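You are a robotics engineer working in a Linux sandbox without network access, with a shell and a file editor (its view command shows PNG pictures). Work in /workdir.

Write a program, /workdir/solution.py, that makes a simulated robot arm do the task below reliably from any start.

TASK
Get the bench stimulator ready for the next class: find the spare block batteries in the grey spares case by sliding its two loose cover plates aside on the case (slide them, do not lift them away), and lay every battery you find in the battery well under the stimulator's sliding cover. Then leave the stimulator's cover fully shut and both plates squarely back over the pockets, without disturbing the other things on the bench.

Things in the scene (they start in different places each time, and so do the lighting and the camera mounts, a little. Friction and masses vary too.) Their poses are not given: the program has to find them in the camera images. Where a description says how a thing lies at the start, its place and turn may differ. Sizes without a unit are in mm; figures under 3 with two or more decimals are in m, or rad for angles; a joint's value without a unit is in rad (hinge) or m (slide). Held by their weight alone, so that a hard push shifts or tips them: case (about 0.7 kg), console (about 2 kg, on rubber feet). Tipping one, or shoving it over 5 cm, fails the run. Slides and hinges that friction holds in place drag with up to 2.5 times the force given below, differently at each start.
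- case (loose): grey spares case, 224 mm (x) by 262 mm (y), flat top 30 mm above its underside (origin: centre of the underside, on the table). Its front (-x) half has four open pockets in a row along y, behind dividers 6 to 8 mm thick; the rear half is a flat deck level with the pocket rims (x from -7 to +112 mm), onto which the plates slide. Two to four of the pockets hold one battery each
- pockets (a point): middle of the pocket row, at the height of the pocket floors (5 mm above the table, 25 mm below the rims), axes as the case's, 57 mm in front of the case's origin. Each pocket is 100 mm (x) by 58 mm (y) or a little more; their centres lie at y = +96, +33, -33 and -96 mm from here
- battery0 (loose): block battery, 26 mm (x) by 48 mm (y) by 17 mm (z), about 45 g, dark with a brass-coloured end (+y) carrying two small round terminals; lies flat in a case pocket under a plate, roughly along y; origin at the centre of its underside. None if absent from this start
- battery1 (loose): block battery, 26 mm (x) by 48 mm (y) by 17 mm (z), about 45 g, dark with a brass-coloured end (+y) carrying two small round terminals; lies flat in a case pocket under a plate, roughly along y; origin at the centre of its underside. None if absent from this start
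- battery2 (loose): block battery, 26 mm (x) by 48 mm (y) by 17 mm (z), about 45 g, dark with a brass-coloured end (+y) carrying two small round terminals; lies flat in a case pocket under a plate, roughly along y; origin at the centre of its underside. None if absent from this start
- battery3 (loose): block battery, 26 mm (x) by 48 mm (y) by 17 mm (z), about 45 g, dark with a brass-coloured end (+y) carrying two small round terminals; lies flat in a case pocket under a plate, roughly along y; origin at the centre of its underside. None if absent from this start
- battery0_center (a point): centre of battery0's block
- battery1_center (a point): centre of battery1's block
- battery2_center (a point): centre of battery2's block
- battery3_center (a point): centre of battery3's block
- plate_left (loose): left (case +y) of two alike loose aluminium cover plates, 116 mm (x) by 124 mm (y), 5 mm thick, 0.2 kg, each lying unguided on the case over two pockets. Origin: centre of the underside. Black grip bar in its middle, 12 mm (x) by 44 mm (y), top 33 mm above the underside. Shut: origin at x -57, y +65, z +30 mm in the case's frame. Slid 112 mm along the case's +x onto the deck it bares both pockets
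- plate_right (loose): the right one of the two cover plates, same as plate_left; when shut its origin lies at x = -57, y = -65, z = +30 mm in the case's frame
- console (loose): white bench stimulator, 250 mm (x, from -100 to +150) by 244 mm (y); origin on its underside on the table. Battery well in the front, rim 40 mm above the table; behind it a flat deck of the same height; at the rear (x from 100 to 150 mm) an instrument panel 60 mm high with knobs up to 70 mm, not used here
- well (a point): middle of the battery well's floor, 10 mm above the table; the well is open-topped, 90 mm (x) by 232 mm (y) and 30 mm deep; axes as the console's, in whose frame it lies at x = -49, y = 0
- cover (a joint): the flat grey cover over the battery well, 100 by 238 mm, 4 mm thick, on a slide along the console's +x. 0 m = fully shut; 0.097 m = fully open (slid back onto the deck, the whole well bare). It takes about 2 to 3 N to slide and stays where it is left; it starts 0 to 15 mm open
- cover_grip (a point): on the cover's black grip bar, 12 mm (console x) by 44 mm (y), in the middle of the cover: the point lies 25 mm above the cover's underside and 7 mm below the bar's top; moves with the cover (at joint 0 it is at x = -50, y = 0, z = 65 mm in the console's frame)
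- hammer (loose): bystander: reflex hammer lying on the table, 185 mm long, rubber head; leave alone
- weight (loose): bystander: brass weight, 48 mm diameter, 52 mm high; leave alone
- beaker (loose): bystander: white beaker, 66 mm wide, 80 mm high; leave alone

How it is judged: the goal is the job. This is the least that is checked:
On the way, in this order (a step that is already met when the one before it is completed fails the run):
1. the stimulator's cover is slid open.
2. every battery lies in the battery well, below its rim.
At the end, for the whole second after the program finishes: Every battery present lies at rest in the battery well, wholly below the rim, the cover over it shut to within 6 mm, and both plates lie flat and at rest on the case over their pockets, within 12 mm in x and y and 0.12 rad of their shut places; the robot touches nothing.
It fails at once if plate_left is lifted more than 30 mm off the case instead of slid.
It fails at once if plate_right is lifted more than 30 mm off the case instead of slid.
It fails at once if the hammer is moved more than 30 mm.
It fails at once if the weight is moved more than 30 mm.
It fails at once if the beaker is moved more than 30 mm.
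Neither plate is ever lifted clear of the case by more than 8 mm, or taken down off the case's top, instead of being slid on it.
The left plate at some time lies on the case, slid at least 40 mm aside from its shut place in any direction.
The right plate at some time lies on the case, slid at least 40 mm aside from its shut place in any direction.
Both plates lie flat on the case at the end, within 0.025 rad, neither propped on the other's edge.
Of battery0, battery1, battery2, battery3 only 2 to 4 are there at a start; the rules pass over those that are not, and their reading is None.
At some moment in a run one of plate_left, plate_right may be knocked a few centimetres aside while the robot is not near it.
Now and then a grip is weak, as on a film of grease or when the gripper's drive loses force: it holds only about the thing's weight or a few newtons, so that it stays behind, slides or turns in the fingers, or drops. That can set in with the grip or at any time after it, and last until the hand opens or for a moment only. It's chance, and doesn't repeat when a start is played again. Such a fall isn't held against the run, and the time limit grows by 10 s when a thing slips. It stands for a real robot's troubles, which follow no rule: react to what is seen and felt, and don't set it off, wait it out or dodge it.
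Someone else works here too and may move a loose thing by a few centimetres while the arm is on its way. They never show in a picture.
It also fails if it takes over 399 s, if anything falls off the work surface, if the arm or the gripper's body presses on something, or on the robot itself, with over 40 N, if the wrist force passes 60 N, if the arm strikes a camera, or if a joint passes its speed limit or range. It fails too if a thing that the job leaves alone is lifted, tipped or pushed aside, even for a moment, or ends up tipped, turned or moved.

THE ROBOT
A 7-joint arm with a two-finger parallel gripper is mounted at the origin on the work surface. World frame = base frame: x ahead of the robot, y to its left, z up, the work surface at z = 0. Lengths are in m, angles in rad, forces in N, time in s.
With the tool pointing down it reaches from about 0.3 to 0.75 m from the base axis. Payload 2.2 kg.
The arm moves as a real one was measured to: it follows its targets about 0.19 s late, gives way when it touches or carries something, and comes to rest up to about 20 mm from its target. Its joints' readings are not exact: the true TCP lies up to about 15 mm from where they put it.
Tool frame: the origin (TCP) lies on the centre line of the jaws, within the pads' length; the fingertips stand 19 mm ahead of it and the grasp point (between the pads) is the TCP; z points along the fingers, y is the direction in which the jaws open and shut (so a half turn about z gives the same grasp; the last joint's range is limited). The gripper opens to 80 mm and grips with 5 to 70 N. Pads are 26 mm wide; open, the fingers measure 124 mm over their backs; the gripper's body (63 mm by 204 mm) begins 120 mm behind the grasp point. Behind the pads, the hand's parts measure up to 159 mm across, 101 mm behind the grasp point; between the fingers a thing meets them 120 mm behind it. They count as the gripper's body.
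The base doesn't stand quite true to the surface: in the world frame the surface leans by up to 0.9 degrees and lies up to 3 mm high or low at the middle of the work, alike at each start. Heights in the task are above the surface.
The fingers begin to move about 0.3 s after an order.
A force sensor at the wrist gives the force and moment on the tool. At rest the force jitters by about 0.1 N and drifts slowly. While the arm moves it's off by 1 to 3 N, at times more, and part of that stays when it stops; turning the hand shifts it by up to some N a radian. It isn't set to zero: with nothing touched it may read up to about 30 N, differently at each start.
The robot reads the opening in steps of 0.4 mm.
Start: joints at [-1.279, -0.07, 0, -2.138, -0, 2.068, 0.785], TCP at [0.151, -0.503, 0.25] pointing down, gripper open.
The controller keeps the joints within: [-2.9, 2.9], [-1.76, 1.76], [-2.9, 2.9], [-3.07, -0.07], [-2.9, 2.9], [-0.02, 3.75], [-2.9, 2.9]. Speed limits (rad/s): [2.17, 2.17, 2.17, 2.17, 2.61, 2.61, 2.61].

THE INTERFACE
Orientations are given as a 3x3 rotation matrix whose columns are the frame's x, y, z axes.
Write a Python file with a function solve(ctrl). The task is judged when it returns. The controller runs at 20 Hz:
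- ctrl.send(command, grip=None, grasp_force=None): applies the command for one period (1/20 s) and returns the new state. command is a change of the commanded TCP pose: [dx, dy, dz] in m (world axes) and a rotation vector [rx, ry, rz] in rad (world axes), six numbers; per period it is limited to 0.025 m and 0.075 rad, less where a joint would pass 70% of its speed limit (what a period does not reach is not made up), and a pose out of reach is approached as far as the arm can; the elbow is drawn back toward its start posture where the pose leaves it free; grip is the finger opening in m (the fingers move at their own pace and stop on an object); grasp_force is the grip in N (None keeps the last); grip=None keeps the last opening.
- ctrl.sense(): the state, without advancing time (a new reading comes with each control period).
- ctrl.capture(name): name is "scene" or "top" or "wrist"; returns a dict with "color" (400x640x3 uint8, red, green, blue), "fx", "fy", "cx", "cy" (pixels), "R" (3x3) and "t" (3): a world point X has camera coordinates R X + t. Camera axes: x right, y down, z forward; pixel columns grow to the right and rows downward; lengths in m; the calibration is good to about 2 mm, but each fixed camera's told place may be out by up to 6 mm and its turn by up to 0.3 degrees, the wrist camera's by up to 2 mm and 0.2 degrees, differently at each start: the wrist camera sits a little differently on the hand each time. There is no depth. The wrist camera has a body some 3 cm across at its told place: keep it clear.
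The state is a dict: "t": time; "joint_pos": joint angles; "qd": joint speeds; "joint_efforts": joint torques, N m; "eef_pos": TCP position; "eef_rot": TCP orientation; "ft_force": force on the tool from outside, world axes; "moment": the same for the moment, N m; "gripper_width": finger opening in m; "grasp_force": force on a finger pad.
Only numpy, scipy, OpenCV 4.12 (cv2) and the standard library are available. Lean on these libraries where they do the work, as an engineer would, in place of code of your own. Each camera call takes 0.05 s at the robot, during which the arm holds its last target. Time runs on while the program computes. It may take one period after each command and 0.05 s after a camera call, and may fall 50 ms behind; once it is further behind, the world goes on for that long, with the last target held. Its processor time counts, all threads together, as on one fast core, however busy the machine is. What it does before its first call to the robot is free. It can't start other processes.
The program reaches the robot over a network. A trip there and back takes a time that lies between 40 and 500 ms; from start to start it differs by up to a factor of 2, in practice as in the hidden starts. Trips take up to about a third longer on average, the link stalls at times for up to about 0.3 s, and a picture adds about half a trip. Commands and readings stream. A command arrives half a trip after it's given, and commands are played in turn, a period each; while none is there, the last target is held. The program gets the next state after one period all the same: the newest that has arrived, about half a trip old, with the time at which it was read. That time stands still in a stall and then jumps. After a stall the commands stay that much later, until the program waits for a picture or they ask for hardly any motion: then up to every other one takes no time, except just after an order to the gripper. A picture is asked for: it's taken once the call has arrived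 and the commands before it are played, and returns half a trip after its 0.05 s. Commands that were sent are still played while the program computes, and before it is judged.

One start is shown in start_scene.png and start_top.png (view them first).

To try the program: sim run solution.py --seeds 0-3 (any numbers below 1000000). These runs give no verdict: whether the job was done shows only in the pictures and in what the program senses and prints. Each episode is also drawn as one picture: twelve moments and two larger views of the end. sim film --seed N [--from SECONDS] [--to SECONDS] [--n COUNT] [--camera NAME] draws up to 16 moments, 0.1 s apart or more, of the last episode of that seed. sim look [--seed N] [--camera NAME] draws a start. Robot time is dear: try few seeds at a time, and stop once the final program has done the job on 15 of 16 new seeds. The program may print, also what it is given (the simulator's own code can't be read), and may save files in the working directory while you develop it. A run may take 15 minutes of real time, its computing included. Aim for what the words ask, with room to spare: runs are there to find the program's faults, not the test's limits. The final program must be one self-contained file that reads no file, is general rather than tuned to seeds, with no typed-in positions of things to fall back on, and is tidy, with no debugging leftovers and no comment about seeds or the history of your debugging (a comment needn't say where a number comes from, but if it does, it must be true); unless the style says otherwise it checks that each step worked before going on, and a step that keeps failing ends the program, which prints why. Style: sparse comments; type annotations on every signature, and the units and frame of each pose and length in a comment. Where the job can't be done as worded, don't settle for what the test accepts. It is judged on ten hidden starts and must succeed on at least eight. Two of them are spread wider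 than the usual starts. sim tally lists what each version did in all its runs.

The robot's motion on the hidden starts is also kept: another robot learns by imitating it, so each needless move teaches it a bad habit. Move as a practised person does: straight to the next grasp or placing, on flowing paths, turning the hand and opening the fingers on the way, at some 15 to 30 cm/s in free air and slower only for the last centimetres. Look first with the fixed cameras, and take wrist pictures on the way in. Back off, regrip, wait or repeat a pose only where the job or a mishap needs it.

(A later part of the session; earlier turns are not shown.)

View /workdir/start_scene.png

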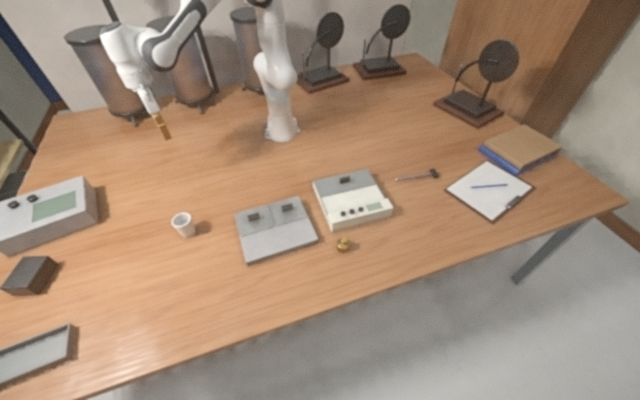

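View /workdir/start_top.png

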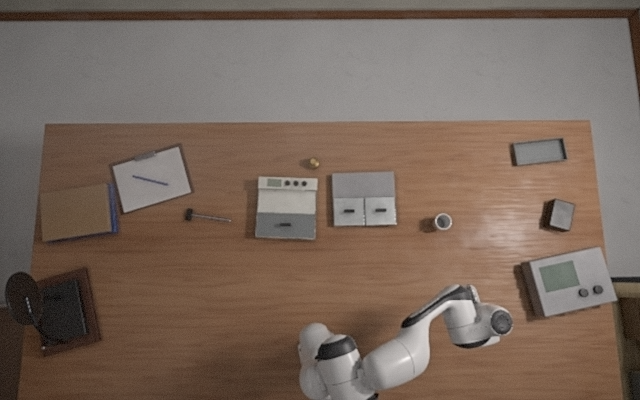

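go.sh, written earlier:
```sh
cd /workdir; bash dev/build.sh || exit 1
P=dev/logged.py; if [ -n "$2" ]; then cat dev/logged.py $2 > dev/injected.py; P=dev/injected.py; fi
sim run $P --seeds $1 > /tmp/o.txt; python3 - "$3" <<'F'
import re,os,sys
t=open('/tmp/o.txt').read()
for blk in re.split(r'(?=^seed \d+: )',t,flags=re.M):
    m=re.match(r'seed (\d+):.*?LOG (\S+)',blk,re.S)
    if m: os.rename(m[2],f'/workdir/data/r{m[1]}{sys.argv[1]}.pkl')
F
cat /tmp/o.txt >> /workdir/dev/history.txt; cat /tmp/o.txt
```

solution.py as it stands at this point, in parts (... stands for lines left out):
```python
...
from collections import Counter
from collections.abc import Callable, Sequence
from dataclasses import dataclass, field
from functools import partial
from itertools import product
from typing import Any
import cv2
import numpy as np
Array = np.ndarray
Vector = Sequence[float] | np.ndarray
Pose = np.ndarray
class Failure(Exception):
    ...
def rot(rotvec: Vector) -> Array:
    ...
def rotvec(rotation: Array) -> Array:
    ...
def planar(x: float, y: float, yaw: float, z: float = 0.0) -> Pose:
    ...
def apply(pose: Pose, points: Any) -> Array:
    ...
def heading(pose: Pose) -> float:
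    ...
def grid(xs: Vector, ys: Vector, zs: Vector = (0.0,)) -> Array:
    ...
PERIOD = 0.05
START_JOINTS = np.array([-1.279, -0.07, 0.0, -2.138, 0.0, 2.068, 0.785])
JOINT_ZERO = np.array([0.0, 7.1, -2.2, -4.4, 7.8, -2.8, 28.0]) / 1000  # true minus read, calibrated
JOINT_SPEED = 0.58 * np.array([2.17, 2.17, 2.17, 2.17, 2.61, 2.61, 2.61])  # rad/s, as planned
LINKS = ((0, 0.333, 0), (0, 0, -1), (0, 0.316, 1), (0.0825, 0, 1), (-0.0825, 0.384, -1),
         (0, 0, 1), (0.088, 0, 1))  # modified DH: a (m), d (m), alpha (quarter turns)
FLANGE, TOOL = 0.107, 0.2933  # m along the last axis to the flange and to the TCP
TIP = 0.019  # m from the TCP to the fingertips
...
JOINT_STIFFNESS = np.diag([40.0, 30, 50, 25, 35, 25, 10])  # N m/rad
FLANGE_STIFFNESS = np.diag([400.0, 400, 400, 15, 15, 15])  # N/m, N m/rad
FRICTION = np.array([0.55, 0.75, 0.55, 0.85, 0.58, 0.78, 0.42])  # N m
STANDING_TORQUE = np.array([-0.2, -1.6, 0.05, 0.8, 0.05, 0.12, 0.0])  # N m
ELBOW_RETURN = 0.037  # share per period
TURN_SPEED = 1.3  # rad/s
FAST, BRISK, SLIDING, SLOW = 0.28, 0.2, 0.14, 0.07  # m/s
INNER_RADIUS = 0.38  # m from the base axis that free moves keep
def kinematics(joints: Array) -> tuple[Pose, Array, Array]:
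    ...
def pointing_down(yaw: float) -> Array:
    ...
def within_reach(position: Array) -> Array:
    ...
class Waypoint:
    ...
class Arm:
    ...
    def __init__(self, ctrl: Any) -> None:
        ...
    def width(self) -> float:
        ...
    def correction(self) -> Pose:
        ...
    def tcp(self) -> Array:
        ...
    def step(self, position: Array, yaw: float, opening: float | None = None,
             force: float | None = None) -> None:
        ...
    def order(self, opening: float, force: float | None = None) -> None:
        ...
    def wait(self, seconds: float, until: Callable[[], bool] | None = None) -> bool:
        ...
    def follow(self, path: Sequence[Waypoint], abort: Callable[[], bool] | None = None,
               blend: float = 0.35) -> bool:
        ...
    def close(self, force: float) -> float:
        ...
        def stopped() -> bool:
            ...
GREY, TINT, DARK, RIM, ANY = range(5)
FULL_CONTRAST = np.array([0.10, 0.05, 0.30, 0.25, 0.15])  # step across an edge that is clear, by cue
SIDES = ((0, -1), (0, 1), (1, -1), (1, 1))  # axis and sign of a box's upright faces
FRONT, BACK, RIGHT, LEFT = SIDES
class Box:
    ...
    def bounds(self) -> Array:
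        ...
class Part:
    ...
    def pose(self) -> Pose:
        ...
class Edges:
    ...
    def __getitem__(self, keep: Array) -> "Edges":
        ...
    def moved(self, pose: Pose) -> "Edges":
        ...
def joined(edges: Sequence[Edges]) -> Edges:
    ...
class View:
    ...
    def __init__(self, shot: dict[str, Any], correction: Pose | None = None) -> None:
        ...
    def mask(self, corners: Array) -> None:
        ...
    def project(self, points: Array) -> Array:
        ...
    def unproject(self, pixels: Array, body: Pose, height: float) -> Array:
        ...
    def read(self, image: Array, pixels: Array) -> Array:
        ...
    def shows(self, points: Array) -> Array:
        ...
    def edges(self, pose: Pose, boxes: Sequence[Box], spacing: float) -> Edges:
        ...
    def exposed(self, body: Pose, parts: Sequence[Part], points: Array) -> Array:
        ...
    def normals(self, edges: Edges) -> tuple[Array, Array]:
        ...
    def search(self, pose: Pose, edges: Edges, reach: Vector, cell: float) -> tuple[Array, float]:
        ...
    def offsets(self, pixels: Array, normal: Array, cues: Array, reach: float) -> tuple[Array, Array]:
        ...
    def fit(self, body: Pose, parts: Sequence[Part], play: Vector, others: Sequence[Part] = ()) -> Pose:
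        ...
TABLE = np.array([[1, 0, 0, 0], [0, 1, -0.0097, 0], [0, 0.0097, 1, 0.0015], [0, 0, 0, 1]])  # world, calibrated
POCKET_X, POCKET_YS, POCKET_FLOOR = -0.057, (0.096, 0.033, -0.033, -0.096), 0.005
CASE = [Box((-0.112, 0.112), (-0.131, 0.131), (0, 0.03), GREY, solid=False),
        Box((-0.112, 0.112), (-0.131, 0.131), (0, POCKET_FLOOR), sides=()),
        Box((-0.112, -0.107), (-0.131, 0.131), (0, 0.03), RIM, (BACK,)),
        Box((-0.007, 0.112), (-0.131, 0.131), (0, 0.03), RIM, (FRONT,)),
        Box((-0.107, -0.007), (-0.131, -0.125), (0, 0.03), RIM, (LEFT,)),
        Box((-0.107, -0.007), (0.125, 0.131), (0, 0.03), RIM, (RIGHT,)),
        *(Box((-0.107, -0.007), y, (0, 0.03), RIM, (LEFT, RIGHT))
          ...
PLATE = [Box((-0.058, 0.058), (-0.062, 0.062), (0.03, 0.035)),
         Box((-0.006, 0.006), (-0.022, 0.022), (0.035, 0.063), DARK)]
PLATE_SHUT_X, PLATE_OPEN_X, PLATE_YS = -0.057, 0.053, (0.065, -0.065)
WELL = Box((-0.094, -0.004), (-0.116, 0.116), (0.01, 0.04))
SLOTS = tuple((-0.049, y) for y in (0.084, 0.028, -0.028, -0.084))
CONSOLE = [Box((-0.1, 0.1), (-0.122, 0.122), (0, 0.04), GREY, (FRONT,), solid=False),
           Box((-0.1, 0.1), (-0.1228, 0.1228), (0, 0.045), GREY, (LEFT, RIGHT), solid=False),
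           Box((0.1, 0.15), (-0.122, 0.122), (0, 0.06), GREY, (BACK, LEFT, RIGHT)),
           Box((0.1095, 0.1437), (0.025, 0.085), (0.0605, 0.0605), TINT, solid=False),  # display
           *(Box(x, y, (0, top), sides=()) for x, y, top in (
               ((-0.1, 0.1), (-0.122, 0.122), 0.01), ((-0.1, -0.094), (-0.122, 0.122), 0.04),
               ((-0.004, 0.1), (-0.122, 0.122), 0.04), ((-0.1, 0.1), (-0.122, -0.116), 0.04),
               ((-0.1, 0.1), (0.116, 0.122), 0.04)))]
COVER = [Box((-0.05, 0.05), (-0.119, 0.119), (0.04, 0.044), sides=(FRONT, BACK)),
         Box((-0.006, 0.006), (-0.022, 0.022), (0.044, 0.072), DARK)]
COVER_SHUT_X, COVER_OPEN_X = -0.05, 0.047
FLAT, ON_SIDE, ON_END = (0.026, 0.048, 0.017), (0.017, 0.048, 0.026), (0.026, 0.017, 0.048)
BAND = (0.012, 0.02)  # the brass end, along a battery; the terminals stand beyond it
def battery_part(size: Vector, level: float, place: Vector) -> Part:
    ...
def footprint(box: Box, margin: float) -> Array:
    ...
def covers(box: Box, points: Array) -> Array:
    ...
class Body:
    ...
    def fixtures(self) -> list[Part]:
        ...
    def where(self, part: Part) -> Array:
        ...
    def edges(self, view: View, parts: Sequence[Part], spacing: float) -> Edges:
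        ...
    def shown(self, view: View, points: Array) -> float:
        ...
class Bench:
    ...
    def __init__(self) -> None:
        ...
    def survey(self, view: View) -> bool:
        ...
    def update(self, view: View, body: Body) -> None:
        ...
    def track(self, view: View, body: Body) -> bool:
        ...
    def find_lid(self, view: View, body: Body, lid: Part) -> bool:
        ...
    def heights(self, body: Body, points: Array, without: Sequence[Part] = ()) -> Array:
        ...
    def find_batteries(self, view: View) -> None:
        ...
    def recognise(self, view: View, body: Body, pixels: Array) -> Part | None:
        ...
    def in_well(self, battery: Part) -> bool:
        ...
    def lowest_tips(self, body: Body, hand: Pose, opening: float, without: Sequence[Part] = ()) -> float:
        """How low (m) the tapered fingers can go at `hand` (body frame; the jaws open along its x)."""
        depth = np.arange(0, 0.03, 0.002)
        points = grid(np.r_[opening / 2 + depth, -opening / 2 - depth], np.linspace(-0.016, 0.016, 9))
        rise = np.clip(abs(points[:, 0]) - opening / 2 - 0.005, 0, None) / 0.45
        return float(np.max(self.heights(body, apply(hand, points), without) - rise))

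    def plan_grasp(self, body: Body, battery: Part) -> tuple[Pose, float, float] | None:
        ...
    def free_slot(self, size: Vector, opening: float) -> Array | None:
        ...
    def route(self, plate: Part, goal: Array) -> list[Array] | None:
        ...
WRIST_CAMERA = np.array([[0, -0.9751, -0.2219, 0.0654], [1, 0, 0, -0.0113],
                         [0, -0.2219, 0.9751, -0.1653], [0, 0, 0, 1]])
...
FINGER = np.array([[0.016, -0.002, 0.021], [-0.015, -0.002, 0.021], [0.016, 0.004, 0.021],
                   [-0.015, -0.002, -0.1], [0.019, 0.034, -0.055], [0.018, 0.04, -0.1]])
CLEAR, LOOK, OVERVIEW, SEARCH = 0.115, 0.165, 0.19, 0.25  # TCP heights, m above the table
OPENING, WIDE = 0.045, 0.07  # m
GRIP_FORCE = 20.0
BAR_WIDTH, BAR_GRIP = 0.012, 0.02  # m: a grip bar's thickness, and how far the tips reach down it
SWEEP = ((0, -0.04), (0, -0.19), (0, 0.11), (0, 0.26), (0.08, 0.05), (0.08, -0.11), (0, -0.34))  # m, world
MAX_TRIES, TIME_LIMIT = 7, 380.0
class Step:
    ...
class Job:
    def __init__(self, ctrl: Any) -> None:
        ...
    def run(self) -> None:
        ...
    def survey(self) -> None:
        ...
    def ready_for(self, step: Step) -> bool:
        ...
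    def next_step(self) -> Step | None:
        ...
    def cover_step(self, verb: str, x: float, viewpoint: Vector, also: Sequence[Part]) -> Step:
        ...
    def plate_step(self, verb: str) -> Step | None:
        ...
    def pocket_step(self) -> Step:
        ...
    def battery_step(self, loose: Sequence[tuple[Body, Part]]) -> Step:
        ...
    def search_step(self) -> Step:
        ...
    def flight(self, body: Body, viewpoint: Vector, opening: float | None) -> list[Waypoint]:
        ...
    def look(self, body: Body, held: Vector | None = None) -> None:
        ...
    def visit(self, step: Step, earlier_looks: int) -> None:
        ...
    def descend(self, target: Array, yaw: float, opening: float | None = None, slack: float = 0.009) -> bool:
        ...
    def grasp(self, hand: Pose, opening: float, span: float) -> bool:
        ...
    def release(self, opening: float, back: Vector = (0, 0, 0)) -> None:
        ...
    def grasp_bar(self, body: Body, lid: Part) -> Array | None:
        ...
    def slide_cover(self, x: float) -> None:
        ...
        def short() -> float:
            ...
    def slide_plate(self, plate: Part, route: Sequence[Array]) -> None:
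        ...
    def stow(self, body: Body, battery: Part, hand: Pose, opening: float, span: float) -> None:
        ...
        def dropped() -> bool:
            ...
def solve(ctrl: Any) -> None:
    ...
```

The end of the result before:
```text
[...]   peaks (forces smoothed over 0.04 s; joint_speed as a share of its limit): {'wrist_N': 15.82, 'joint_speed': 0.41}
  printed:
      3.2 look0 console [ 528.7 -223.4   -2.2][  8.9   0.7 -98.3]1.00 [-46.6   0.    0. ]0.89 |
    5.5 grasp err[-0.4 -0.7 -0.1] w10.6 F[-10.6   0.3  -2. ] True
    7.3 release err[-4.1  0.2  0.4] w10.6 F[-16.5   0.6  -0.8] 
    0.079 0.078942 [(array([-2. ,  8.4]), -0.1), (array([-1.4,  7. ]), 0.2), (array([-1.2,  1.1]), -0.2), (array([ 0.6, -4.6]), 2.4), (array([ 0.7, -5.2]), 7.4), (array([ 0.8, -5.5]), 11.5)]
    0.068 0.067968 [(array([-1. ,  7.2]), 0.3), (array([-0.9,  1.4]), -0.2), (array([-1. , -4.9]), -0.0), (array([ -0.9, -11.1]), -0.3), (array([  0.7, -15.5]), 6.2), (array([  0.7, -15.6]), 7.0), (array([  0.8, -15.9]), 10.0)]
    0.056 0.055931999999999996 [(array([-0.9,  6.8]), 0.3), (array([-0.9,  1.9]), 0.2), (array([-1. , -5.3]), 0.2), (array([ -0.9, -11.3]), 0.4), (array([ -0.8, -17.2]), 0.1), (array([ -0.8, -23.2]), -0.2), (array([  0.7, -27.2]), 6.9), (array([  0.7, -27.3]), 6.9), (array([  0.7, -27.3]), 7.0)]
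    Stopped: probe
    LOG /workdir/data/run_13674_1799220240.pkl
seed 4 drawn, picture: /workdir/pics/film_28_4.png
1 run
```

```bash
cd /workdir; python3 - <<'E'
exec(open('dev/ed.py').read())
sub(B,"- opening / 2 - 0.005, 0, None) / 0.45","- opening / 2 - 0.005, 0, None) / 0.53")
E
bash dev/go.sh 3,6,7
```

```text
seed 3: ran (86.73 s, 0.39 s of it while the program computed)
  peaks (forces smoothed over 0.04 s; joint_speed as a share of its limit): {'wrist_N': 7.62, 'joint_speed': 0.46}; upsets: ['console was moved 25 mm at 3.4 s', 'plate_right knocked at 33.4 s']
  printed:
      4.3 look0 console [561.7 279.7   4.4][   9.2    0.2 -103.3]1.00 [-37.7   0.    0. ]0.97 |
    6.6 grasp err[ 0.2 -0.7 -4.2] w10.6 F[ 4.6  0.1 -0.3] True
    8.4 release err[-3.7  0.3  0.3] w10.6 F[-1.9 -0.2  2.2] 
      11.4 look1 case [ 544.2 -292.9   -1.9][ 9.6 -0.4 22.3]1.00 [-59.3  64.2  -3.2]1.00 [-55.9 -65.8  -2. ]0.94 |
    13.7 grasp err[-2.2  0.5 -2.5] w10.6 F[3.8 0.  1.9] True
    15.6 release err[-0.7  0.6  1.8] w10.6 F[ 3.7 -0.1  1.2] 
      17.4 look2 case [ 543.4 -295.2   -2. ][ 9.6 -0.3 34. ]0.74 [54.4 67.3 -3.6]0.92 [-55.8 -63.1 -17.7]1.00 | [-47.5  38.  160.3]0.96@5-22
    19.6 grasp err[-2.3  0.3 -3.5] w10.6 F[4.3 0.  0.2] True
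    21.4 release err[-0.6  1.3  1.7] w10.6 F[ 3.7 -0.1  1.8] 
      23.0 look3 case [ 542.1 -295.7   -2.1][ 9.6 -0.1 24.5]0.71 [54.3 67.6  3.1]0.97 [ 54.3 -63.1  14.2]1.00 | [-47.5  37.6 132. ]1.00@5-22 [ -55.   -28.7 6082.6]0.89@5-22 [-52.5 -94.9  78.8]1.00@5-22
      23.9 look4 case [ 542.6 -295.2   -2. ][ 9.5 -0.  23.9]0.79 [54.2 67.2 -2.1]0.97 [ 54.3 -63.4  16.7]1.00 | [-47.7  37.5 173.2]0.96@5-22 [ -55.1  -28.8 6061.6]0.93@5-22 [-52.9 -95.3  61. ]1.00@5-22 [ -53.2  100.4 6102.9]0.89@5-22
    26.3 grasp err[-2.5  0.6 -1.1] w24.1 F[ 4.3 -0.1  0.6] True
      30.0 look5 console [562.1 278.6   4.5][   9.2    0.2 -103.3]0.96 [42.6  0.   0. ]0.97? |
    31.7 release err[-1.1 -1.3 -0.8] w24.1 F[ 3.3 -0.9  4.3] 
      34.9 look6 case [ 539.5 -296.1   -2.1][ 9.5  0.1 -9. ]0.86 [ 53.6  82.9 -11. ]1.00 [ 54.3 -63.4  16.7]1.00? | [-52.9 -95.3  61. ]1.00?@5-22 [ -53.7   97.1 6092.3]0.96@5-22 [-45.   35.3 154.5]0.93@5-22
    37.2 grasp err[-3.5  0.8 -1.3] w24.1 F[4.2 0.2 2.3] True
      40.4 look7 console [562.1 280.1   4.6][   9.2    0.2 -105.6]1.00 [48.4  0.   0. ]0.90 | [-50.3  77.9  10. ]0.93@10-27
    42.1 release err[-2.  -1.1 -0.8] w24.1 F[ 3.7 -0.6  2. ] 
      45.2 look8 case [ 543.2 -293.7   -2.1][ 9.4 -0.1 26.1]0.60 [ 53.1  78.7 -41.1]1.00 [ 54.3 -63.4  16.7]1.00? | [-47.3  36.3 171.1]0.93@5-22 [-53.1 -96.3  17.3]0.75@5-22
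    47.4 grasp err[-2.9  1.7 -1.1] w24.1 F[4.1 0.  2.8] True
      50.4 look9 console [562.2 279.9   4.5][   9.2    0.2 -104.2]1.00 [48.5  0.   0. ]0.90 | [-50.3  77.9  10. ]0.93?@10-27 [-51.6 -29.1   8. ]0.89@10-27
    52.1 release err[-2.2 -1.8 -1.1] w24.1 F[ 3.3 -0.6  3.9] 
      55.4 look10 case [ 543.7 -295.1   -1.8][ 9.4 -0.2 24.5]0.86 [ 53.1  78.7 -41.1]1.00? [ 44.4 -43.6 -32.9]0.97 | [-53.3 -91.6  72.9]0.89@5-22
    57.6 grasp err[-1.9  1.6 -2.9] w24.1 F[4.3 0.3 3.1] True
      61.4 look11 console [562.  280.    4.6][   9.2    0.2 -105.4]1.00 [48.4  0.   0. ]0.87 | [-51.6 -29.1   8. ]0.89?@10-27 [-49. -84.  -0.]0.00?@10-27 [-50.3  77.9  -7.4]0.82@10-27
    63.0 release err[-1.2 -1.1 -0.3] w24.1 F[ 3.7 -0.2  2.7] 
      64.8 look12 console [562.8 280.1   4.6][   9.2    0.2 -102.6]1.00 [48.7  0.   0. ]0.82 | [-50.3  77.9  -7.4]0.82?@10-27 [-50.5  19.4   1.9]0.93@10-27 [-51.5 -27.9   2.5]0.89@10-27 [ -51.3  -86.7 6284.5]0.96@10-27
      66.0 look13 console [562.2 280.    4.9][   9.2    0.2 -103.2]1.00 [47.2  0.   0. ]0.93 | [ -51.3  -86.7 6284.5]0.96?@10-27 [-49.9  78.7   7.5]0.82@10-27 [-50.2  19.6   6.8]0.89@10-27 [  -50.2     6.4 -3160.3]0.96@10-27
    68.2 grasp err[ 0.8  0.2 -2.9] w10.6 F[ 4.  -0.1  0.1] True
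    70.2 release err[ 5.4 -0.  -0.4] w10.6 F[10.5 -1.4 -1.1] 
      73.6 look14 case [ 542.7 -293.9   -1.5][ 9.3 -0.2 17.5]0.68 [ 52.4  79.4 -28.9]0.96 [ 45.2 -44.6 -27.1]0.95 |
    75.9 grasp err[-1.4  0.2 -5.4] w10.6 F[ 3.9 -0.2  1.3] True
    77.7 release err[ 1.7 -3.5  1.1] w10.6 F[ 4.2 -1.2  1.9] 
      79.5 look15 case [ 542.  -294.1   -1.3][ 9.4 -0.1 25. ]0.96 [ 52.7  78.8 -41.9]0.88 [-57. -65.   0.]0.95? |
    81.7 grasp err[-1.2  0.  -3.3] w10.6 F[ 4.1 -0.1  0.2] True
    83.6 release err[ 1.8 -2.7  1.1] w10.6 F[ 5.  -0.3  1.4] 
      85.2 look16 case [ 544.2 -297.3   -1.4][ 9.3 -0.2 22. ]0.90 [-57.2  65.5  -0.9]0.79 [-56.7 -65.1  -8.4]0.88 |
    Done: the batteries are in the well, the cover and both plates are shut.
    LOG /workdir/data/run_14335_1799220446.pkl
seed 6: ran (37.84 s, 0.25 s of it while the program computed)
  peaks (forces smoothed over 0.04 s; joint_speed as a share of its limit): {'wrist_N': 7.61, 'joint_speed': 0.35}; upsets: ['plate_left knocked at 22.0 s']
  printed:
      3.5 look0 console [ 514.7 -220.2    0.9][  9.4   0.2 -52.6]1.00 [-35.9   0.    0. ]0.90 |
    5.7 grasp err[-1.2 -0.3 -2.5] w10.3 F[-5.1 12.1  0.7] True
    7.4 release err[-4.4  0.1  0.2] w10.6 F[-11.5  13.1   3.9] 
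      10.1 look1 case [484.6 285.5   5.1][  9.7  -0.3 -39.4]0.97 [-58.5  64.9 -15.6]0.97 [-52.7 -63.7 -12.6]0.91 |
    12.5 grasp err[-1.2 -1.6 -2.2] w10.3 F[-6.  11.9  3.7] True
    14.3 release err[ 0.4 -0.6  1.7] w10.3 F[-6.1 12.   2.3] 
      16.2 look2 case [485.3 286.6   5. ][  9.7  -0.5 -40.7]0.86 [-58.9  63.4 -12.1]0.98 [ 53. -65.   0.]0.91? | [ -59.6  -93.5 6270. ]0.86@5-22
    18.5 grasp err[-0.2 -0.9 -1.3] w10.3 F[-5.7 12.2  1.8] True
    20.4 release err[ 1.2 -1.4  1.7] w10.3 F[-6.  12.   2.4] 
      22.0 look3 case [488.5 285.    5. ][  9.8  -0.5 -43.1]0.74 [51.2 65.   2.4]0.98 [ 53. -65.   0.]0.91? | [ -62.2  -92.8 6282.9]0.75@5-22 [-66.9  97.6  64.1]0.89@5-22 [-68.3  33.6 104.2]0.86@5-22
    24.2 grasp err[-1.4 -1.1 -1.7] w24.1 F[-5.6 12.1  1.6] True
      27.3 look4 console [ 515.9 -220.4    0.9][  9.4   0.2 -51.1]1.00 [42.9  0.   0. ]0.90? |
    29.0 release err[-4.3  0.8 -0.7] w24.1 F[-6.2 12.4  3.2] 
      31.5 look5 case [486.2 285.5   4.8][  9.8  -0.5 -31. ]0.66 [51.2 65.   2.4]0.98? [ 51.1 -66.1  -6.7]0.96 | [-68.3  33.6 104.2]0.86?@5-22 [-61.  -92.8 -48.6]0.93@5-22
    33.7 grasp err[-3.2 -2.4 -1.2] w24.1 F[-5.7 12.1  2.6] True
      36.2 look6 console [ 515.7 -219.9    0.9][  9.3   0.2 -54.2]1.00 [39.7  0.   0. ]0.77 | [-52.4  84.9  13.3]0.89@10-27
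    Stopped: no room left in the well
    LOG /workdir/data/run_14336_1799220343.pkl
seed 7: ran (77.89 s, 1.08 s of it while the program computed)
  peaks (forces smoothed over 0.04 s; joint_speed as a share of its limit): {'wrist_N': 9.09, 'joint_speed': 0.43}; upsets: ['plate_left knocked at 30.2 s']
  printed:
      4.5 look0 console [580.6 279.4   4.3][ 9.1 -0.9 97.8]1.00 [-38.2   0.    0. ]0.95 |
    6.8 grasp err[ 0.8 -0.4 -4.6] w10.6 F[ 2.5 -9.2  0.8] True
    8.7 release err[-3.4 -0.6  0.3] w10.6 F[ -4.3 -10.6   3.5] 
      11.2 look1 case [ 644.7 -172.8    0.1][  9.5   0.2 -82.5]1.00 [-56.7  64.7  -4.7]0.97 [-56.8 -65.7  16.8]0.95 |
    14.1 grasp err[-1.1 -0.2 -2.8] w10.6 F[ 2.1 -9.   2.1] True
    16.2 release err[-0.3  0.4  1.9] w10.6 F[ 1.6 -9.1  2.2] 
      18.2 look2 case [ 643.2 -174.3   -0. ][  9.5   0.2 -73.7]0.67 [54.  66.  -2.4]0.92 [-56.6 -64.3   7.2]0.97 | [ -63.2   38.  6094.2]0.96@5-22
    20.6 grasp err[-1.6 -0.5 -3.2] w10.6 F[ 2.  -9.1  1.3] True
    22.6 release err[-0.5  0.6  1.9] w10.6 F[ 1.7 -9.   2.5] 
      24.3 look3 case [ 642.  -174.4   -0.1][  9.4   0.4 -84.5]0.75 [54.  66.   4.8]0.94 [ 53.7 -64.3  16. ]1.00 | [ -62.9   37.3 6096.9]0.96@5-22 [ -50.8   96.6 6163.5]0.92@5-22 [-56.8 -29.5  42.8]0.93@5-22 [ -56.5  -95.  6091.2]0.82@5-22
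    26.8 grasp err[-2.7 -1.2 -1.8] w24.1 F[ 2.4 -9.1  1. ] True
      30.1 look4 console [581.5 277.9   4.3][  9.1  -0.9 100.5]0.99 [41.3  0.   0. ]0.95? |
    31.9 release err[-0.9 -0.9  0.3] w24.1 F[ 1.8 -9.4  2.9] 
      34.7 look5 case [ 644.7 -172.6    0. ][  9.4   0.4 -79. ]0.85 [16.8 54.7 61. ]1.00 [ 53.7 -64.3  16. ]1.00? | [ -56.5  -95.  6091.2]0.82?@5-22 [ -55.5   97.2 6258.1]0.61@5-22 [ -63.9   34.3 6134.2]0.79@5-22
      36.4 look6 case [ 643.3 -174.     0.1][  9.4   0.4 -84.5]0.70 [16.8 54.7 61. ]1.00? [ 52.5 -67.2  36.7]0.93 | [ -55.5   97.2 6258.1]0.61?@5-22 [ -63.9   34.3 6134.2]0.79?@5-22 [ -57.   -94.6 6074.3]0.86@5-22
    38.8 grasp err[-1.9 -0.  -2.1] w24.1 F[ 1.9 -8.9  3.8] True
      42.2 look7 console [581.1 279.4   4.5][ 9.1 -1.  96.2]1.00 [48.9  0.   0. ]0.87 | [-50.6  78.4   8. ]1.00@10-27
    44.0 release err[-1.8 -0.9  0.1] w24.1 F[ 2.  -9.2  1.9] 
      46.9 look8 case [ 643.6 -172.1    0.3][  9.5   0.4 -84.8]0.90 [17.4 54.4 64.2]0.88 [ 52.8 -67.9  42.6]0.97 | [ -53.8   97.  -126.5]0.77@5-31 [ -63.    36.2 6117.7]0.95@5-22
    49.4 grasp err[-0.5 -0.2 -2.5] w10.6 F[ 2.2 -9.   2.2] True
    50.9 release err[-0.1  1.   1.6] w10.6 F[ 1.6 -8.8  2.1] 
      52.5 look9 case [ 643.6 -174.2    0.4][  9.5   0.4 -81. ]0.88 [52.2 66.6  3.1]1.00 [ 52.8 -67.9  42.6]0.97? | [ -63.    36.2 6117.7]0.95?@5-22 [ -51.6   99.5 6162. ]0.92@5-22 [ -36.6   50.9 1561.3]0.76@5-22
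    54.8 grasp err[-2.7 -1.8 -2.3] w24.1 F[ 2.2 -9.2  0.9] True
      57.2 look10 console [581.  279.4   4.5][ 9.1 -1.  95.4]1.00 [48.6  0.   0. ]0.87 | [-50.6  78.4   8. ]1.00?@10-27 [ -51.4  -26.9 6280.2]0.89@10-27
    58.9 release err[-2.  -1.2  0.4] w24.1 F[ 2.  -9.5  2. ] 
      61.5 look11 case [ 645.4 -172.8    0.4][  9.5   0.4 -86.9]0.62 [50.8 66.7  7.4]0.92 [ 52.8 -67.9  42.6]0.97? | [ -36.6   50.9 1561.3]0.76?@5-22 [ -65.3   36.4 6109.8]0.96@5-22
      62.4 look12 case [ 645.  -173.5    0.2][  9.5   0.4 -90.8]0.64 [50.3 67.1 11.6]0.94 [ 52.8 -67.9  42.6]0.97? | [ -36.6   50.9 1561.3]0.76?@5-22 [ -65.8   36.8 6112.5]0.96@5-22
      63.6 look13 case [ 643.6 -173.2    0.6][  9.5   0.5 -86.7]0.83 [52.2 66.7  6.2]0.95 [ 52.8 -67.9  47. ]1.00 | [ -36.6   50.9 1561.3]0.76?@5-22 [ -63.6   37.  6105. ]0.89@5-22
      64.8 look14 case [ 643.1 -173.8    0.9][  9.4   0.5 -85. ]0.79 [51.9 66.9  3.5]0.96 [ 52.2 -68.1  40.3]0.96 | [ -36.6   50.9 1561.3]0.76?@5-22 [ -64.7   34.3 6097.2]0.89@5-22
      66.0 look15 case [ 644.1 -174.2    1.2][  9.3   0.5 -84.3]0.73 [51.8 67.1  5.1]0.91 [ 52.2 -67.6  42. ]0.95 | [ -36.6   50.9 1561.3]0.76?@5-22 [ -64.6   34.8 6093.8]0.96@5-22
      67.1 look16 case [ 643.7 -173.3    1.5][  9.3   0.6 -87.9]0.75 [51.9 66.8  6.7]0.95 [ 52.8 -67.7  43.8]0.96 | [ -36.6   50.9 1561.3]0.76?@5-22 [ -63.3   36.6 6147.4]0.86@5-22
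      68.3 look17 case [ 642.8 -173.7    1.6][  9.2   0.7 -85.1]0.90 [51.7 66.8  5.3]0.91 [ 52.3 -67.6  40.6]0.91 | [ -36.6   50.9 1561.3]0.76?@5-22 [ -62.9   36.6 6195.6]0.86@5-22
      69.3 look18 case [ 644.1 -173.9    1.5][  9.3   0.7 -87.6]0.76 [51.6 67.4  7.4]0.95 [ 52.3 -67.2  43.1]0.92 | [ -36.6   50.9 1561.3]0.76?@5-22 [ -64.5   34.7 6106.2]0.89@5-22
      70.5 look19 case [ 643.5 -174.     1.7][  9.2   0.7 -90.6]0.77 [51.6 67.  10.4]0.96 [ 52.9 -67.4  47.1]0.98 | [ -36.6   50.9 1561.3]0.76?@5-22 [ -63.7   36.9 6108.2]0.93@5-22
      71.7 look20 case [ 642.8 -173.9    1.7][  9.2   0.8 -87.1]0.82 [51.4 67.1  4.8]0.92 [ 52.4 -67.2  44.7]0.78 | [ -36.6   50.9 1561.3]0.76?@5-22 [ -63.9   37.4 6106.4]0.93@5-22
      72.8 look21 case [ 644.1 -173.5    1.8][  9.2   0.8 -84.4]0.80 [51.6 66.9  2.9]0.90 [ 52.2 -67.5  41.3]0.96 | [ -36.6   50.9 1561.3]0.76?@5-22 [ -64.5   34.6 6094.5]0.96@5-22
      74.0 look22 case [ 643.3 -173.3    1.9][  9.1   1.  -89.2]0.83 [51.7 66.6  5.7]0.93 [ 52.9 -67.6  44.9]1.00 | [ -36.6   50.9 1561.3]0.76?@5-22 [ -63.4   36.9 6105. ]0.93@5-22
      75.3 look23 case [ 643.5 -173.1    1.9][  9.2   1.  -85.9]0.69 [51.6 66.1  4. ]0.91 [ 52.2 -68.1  43.4]0.79 | [ -36.6   50.9 1561.3]0.76?@5-22 [ -64.4   34.1 6097.4]0.86@5-22
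      76.3 look24 case [ 644.1 -173.2    1.9][  9.2   1.  -83.5]0.82 [51.5 66.5  3.5]0.93 [ 52.2 -67.6  42.2]0.93 | [ -36.6   50.9 1561.3]0.76?@5-22 [ -64.4   34.6 6097.9]0.86@5-22
    Stopped: cannot see well enough to stow battery 3
    LOG /workdir/data/run_14333_1799220436.pkl
seed 3 drawn, picture: /workdir/pics/film_31_3.png
seed 6 drawn, picture: /workdir/pics/film_31_6.png
seed 7 drawn, picture: /workdir/pics/film_31_7.png
3 run
```

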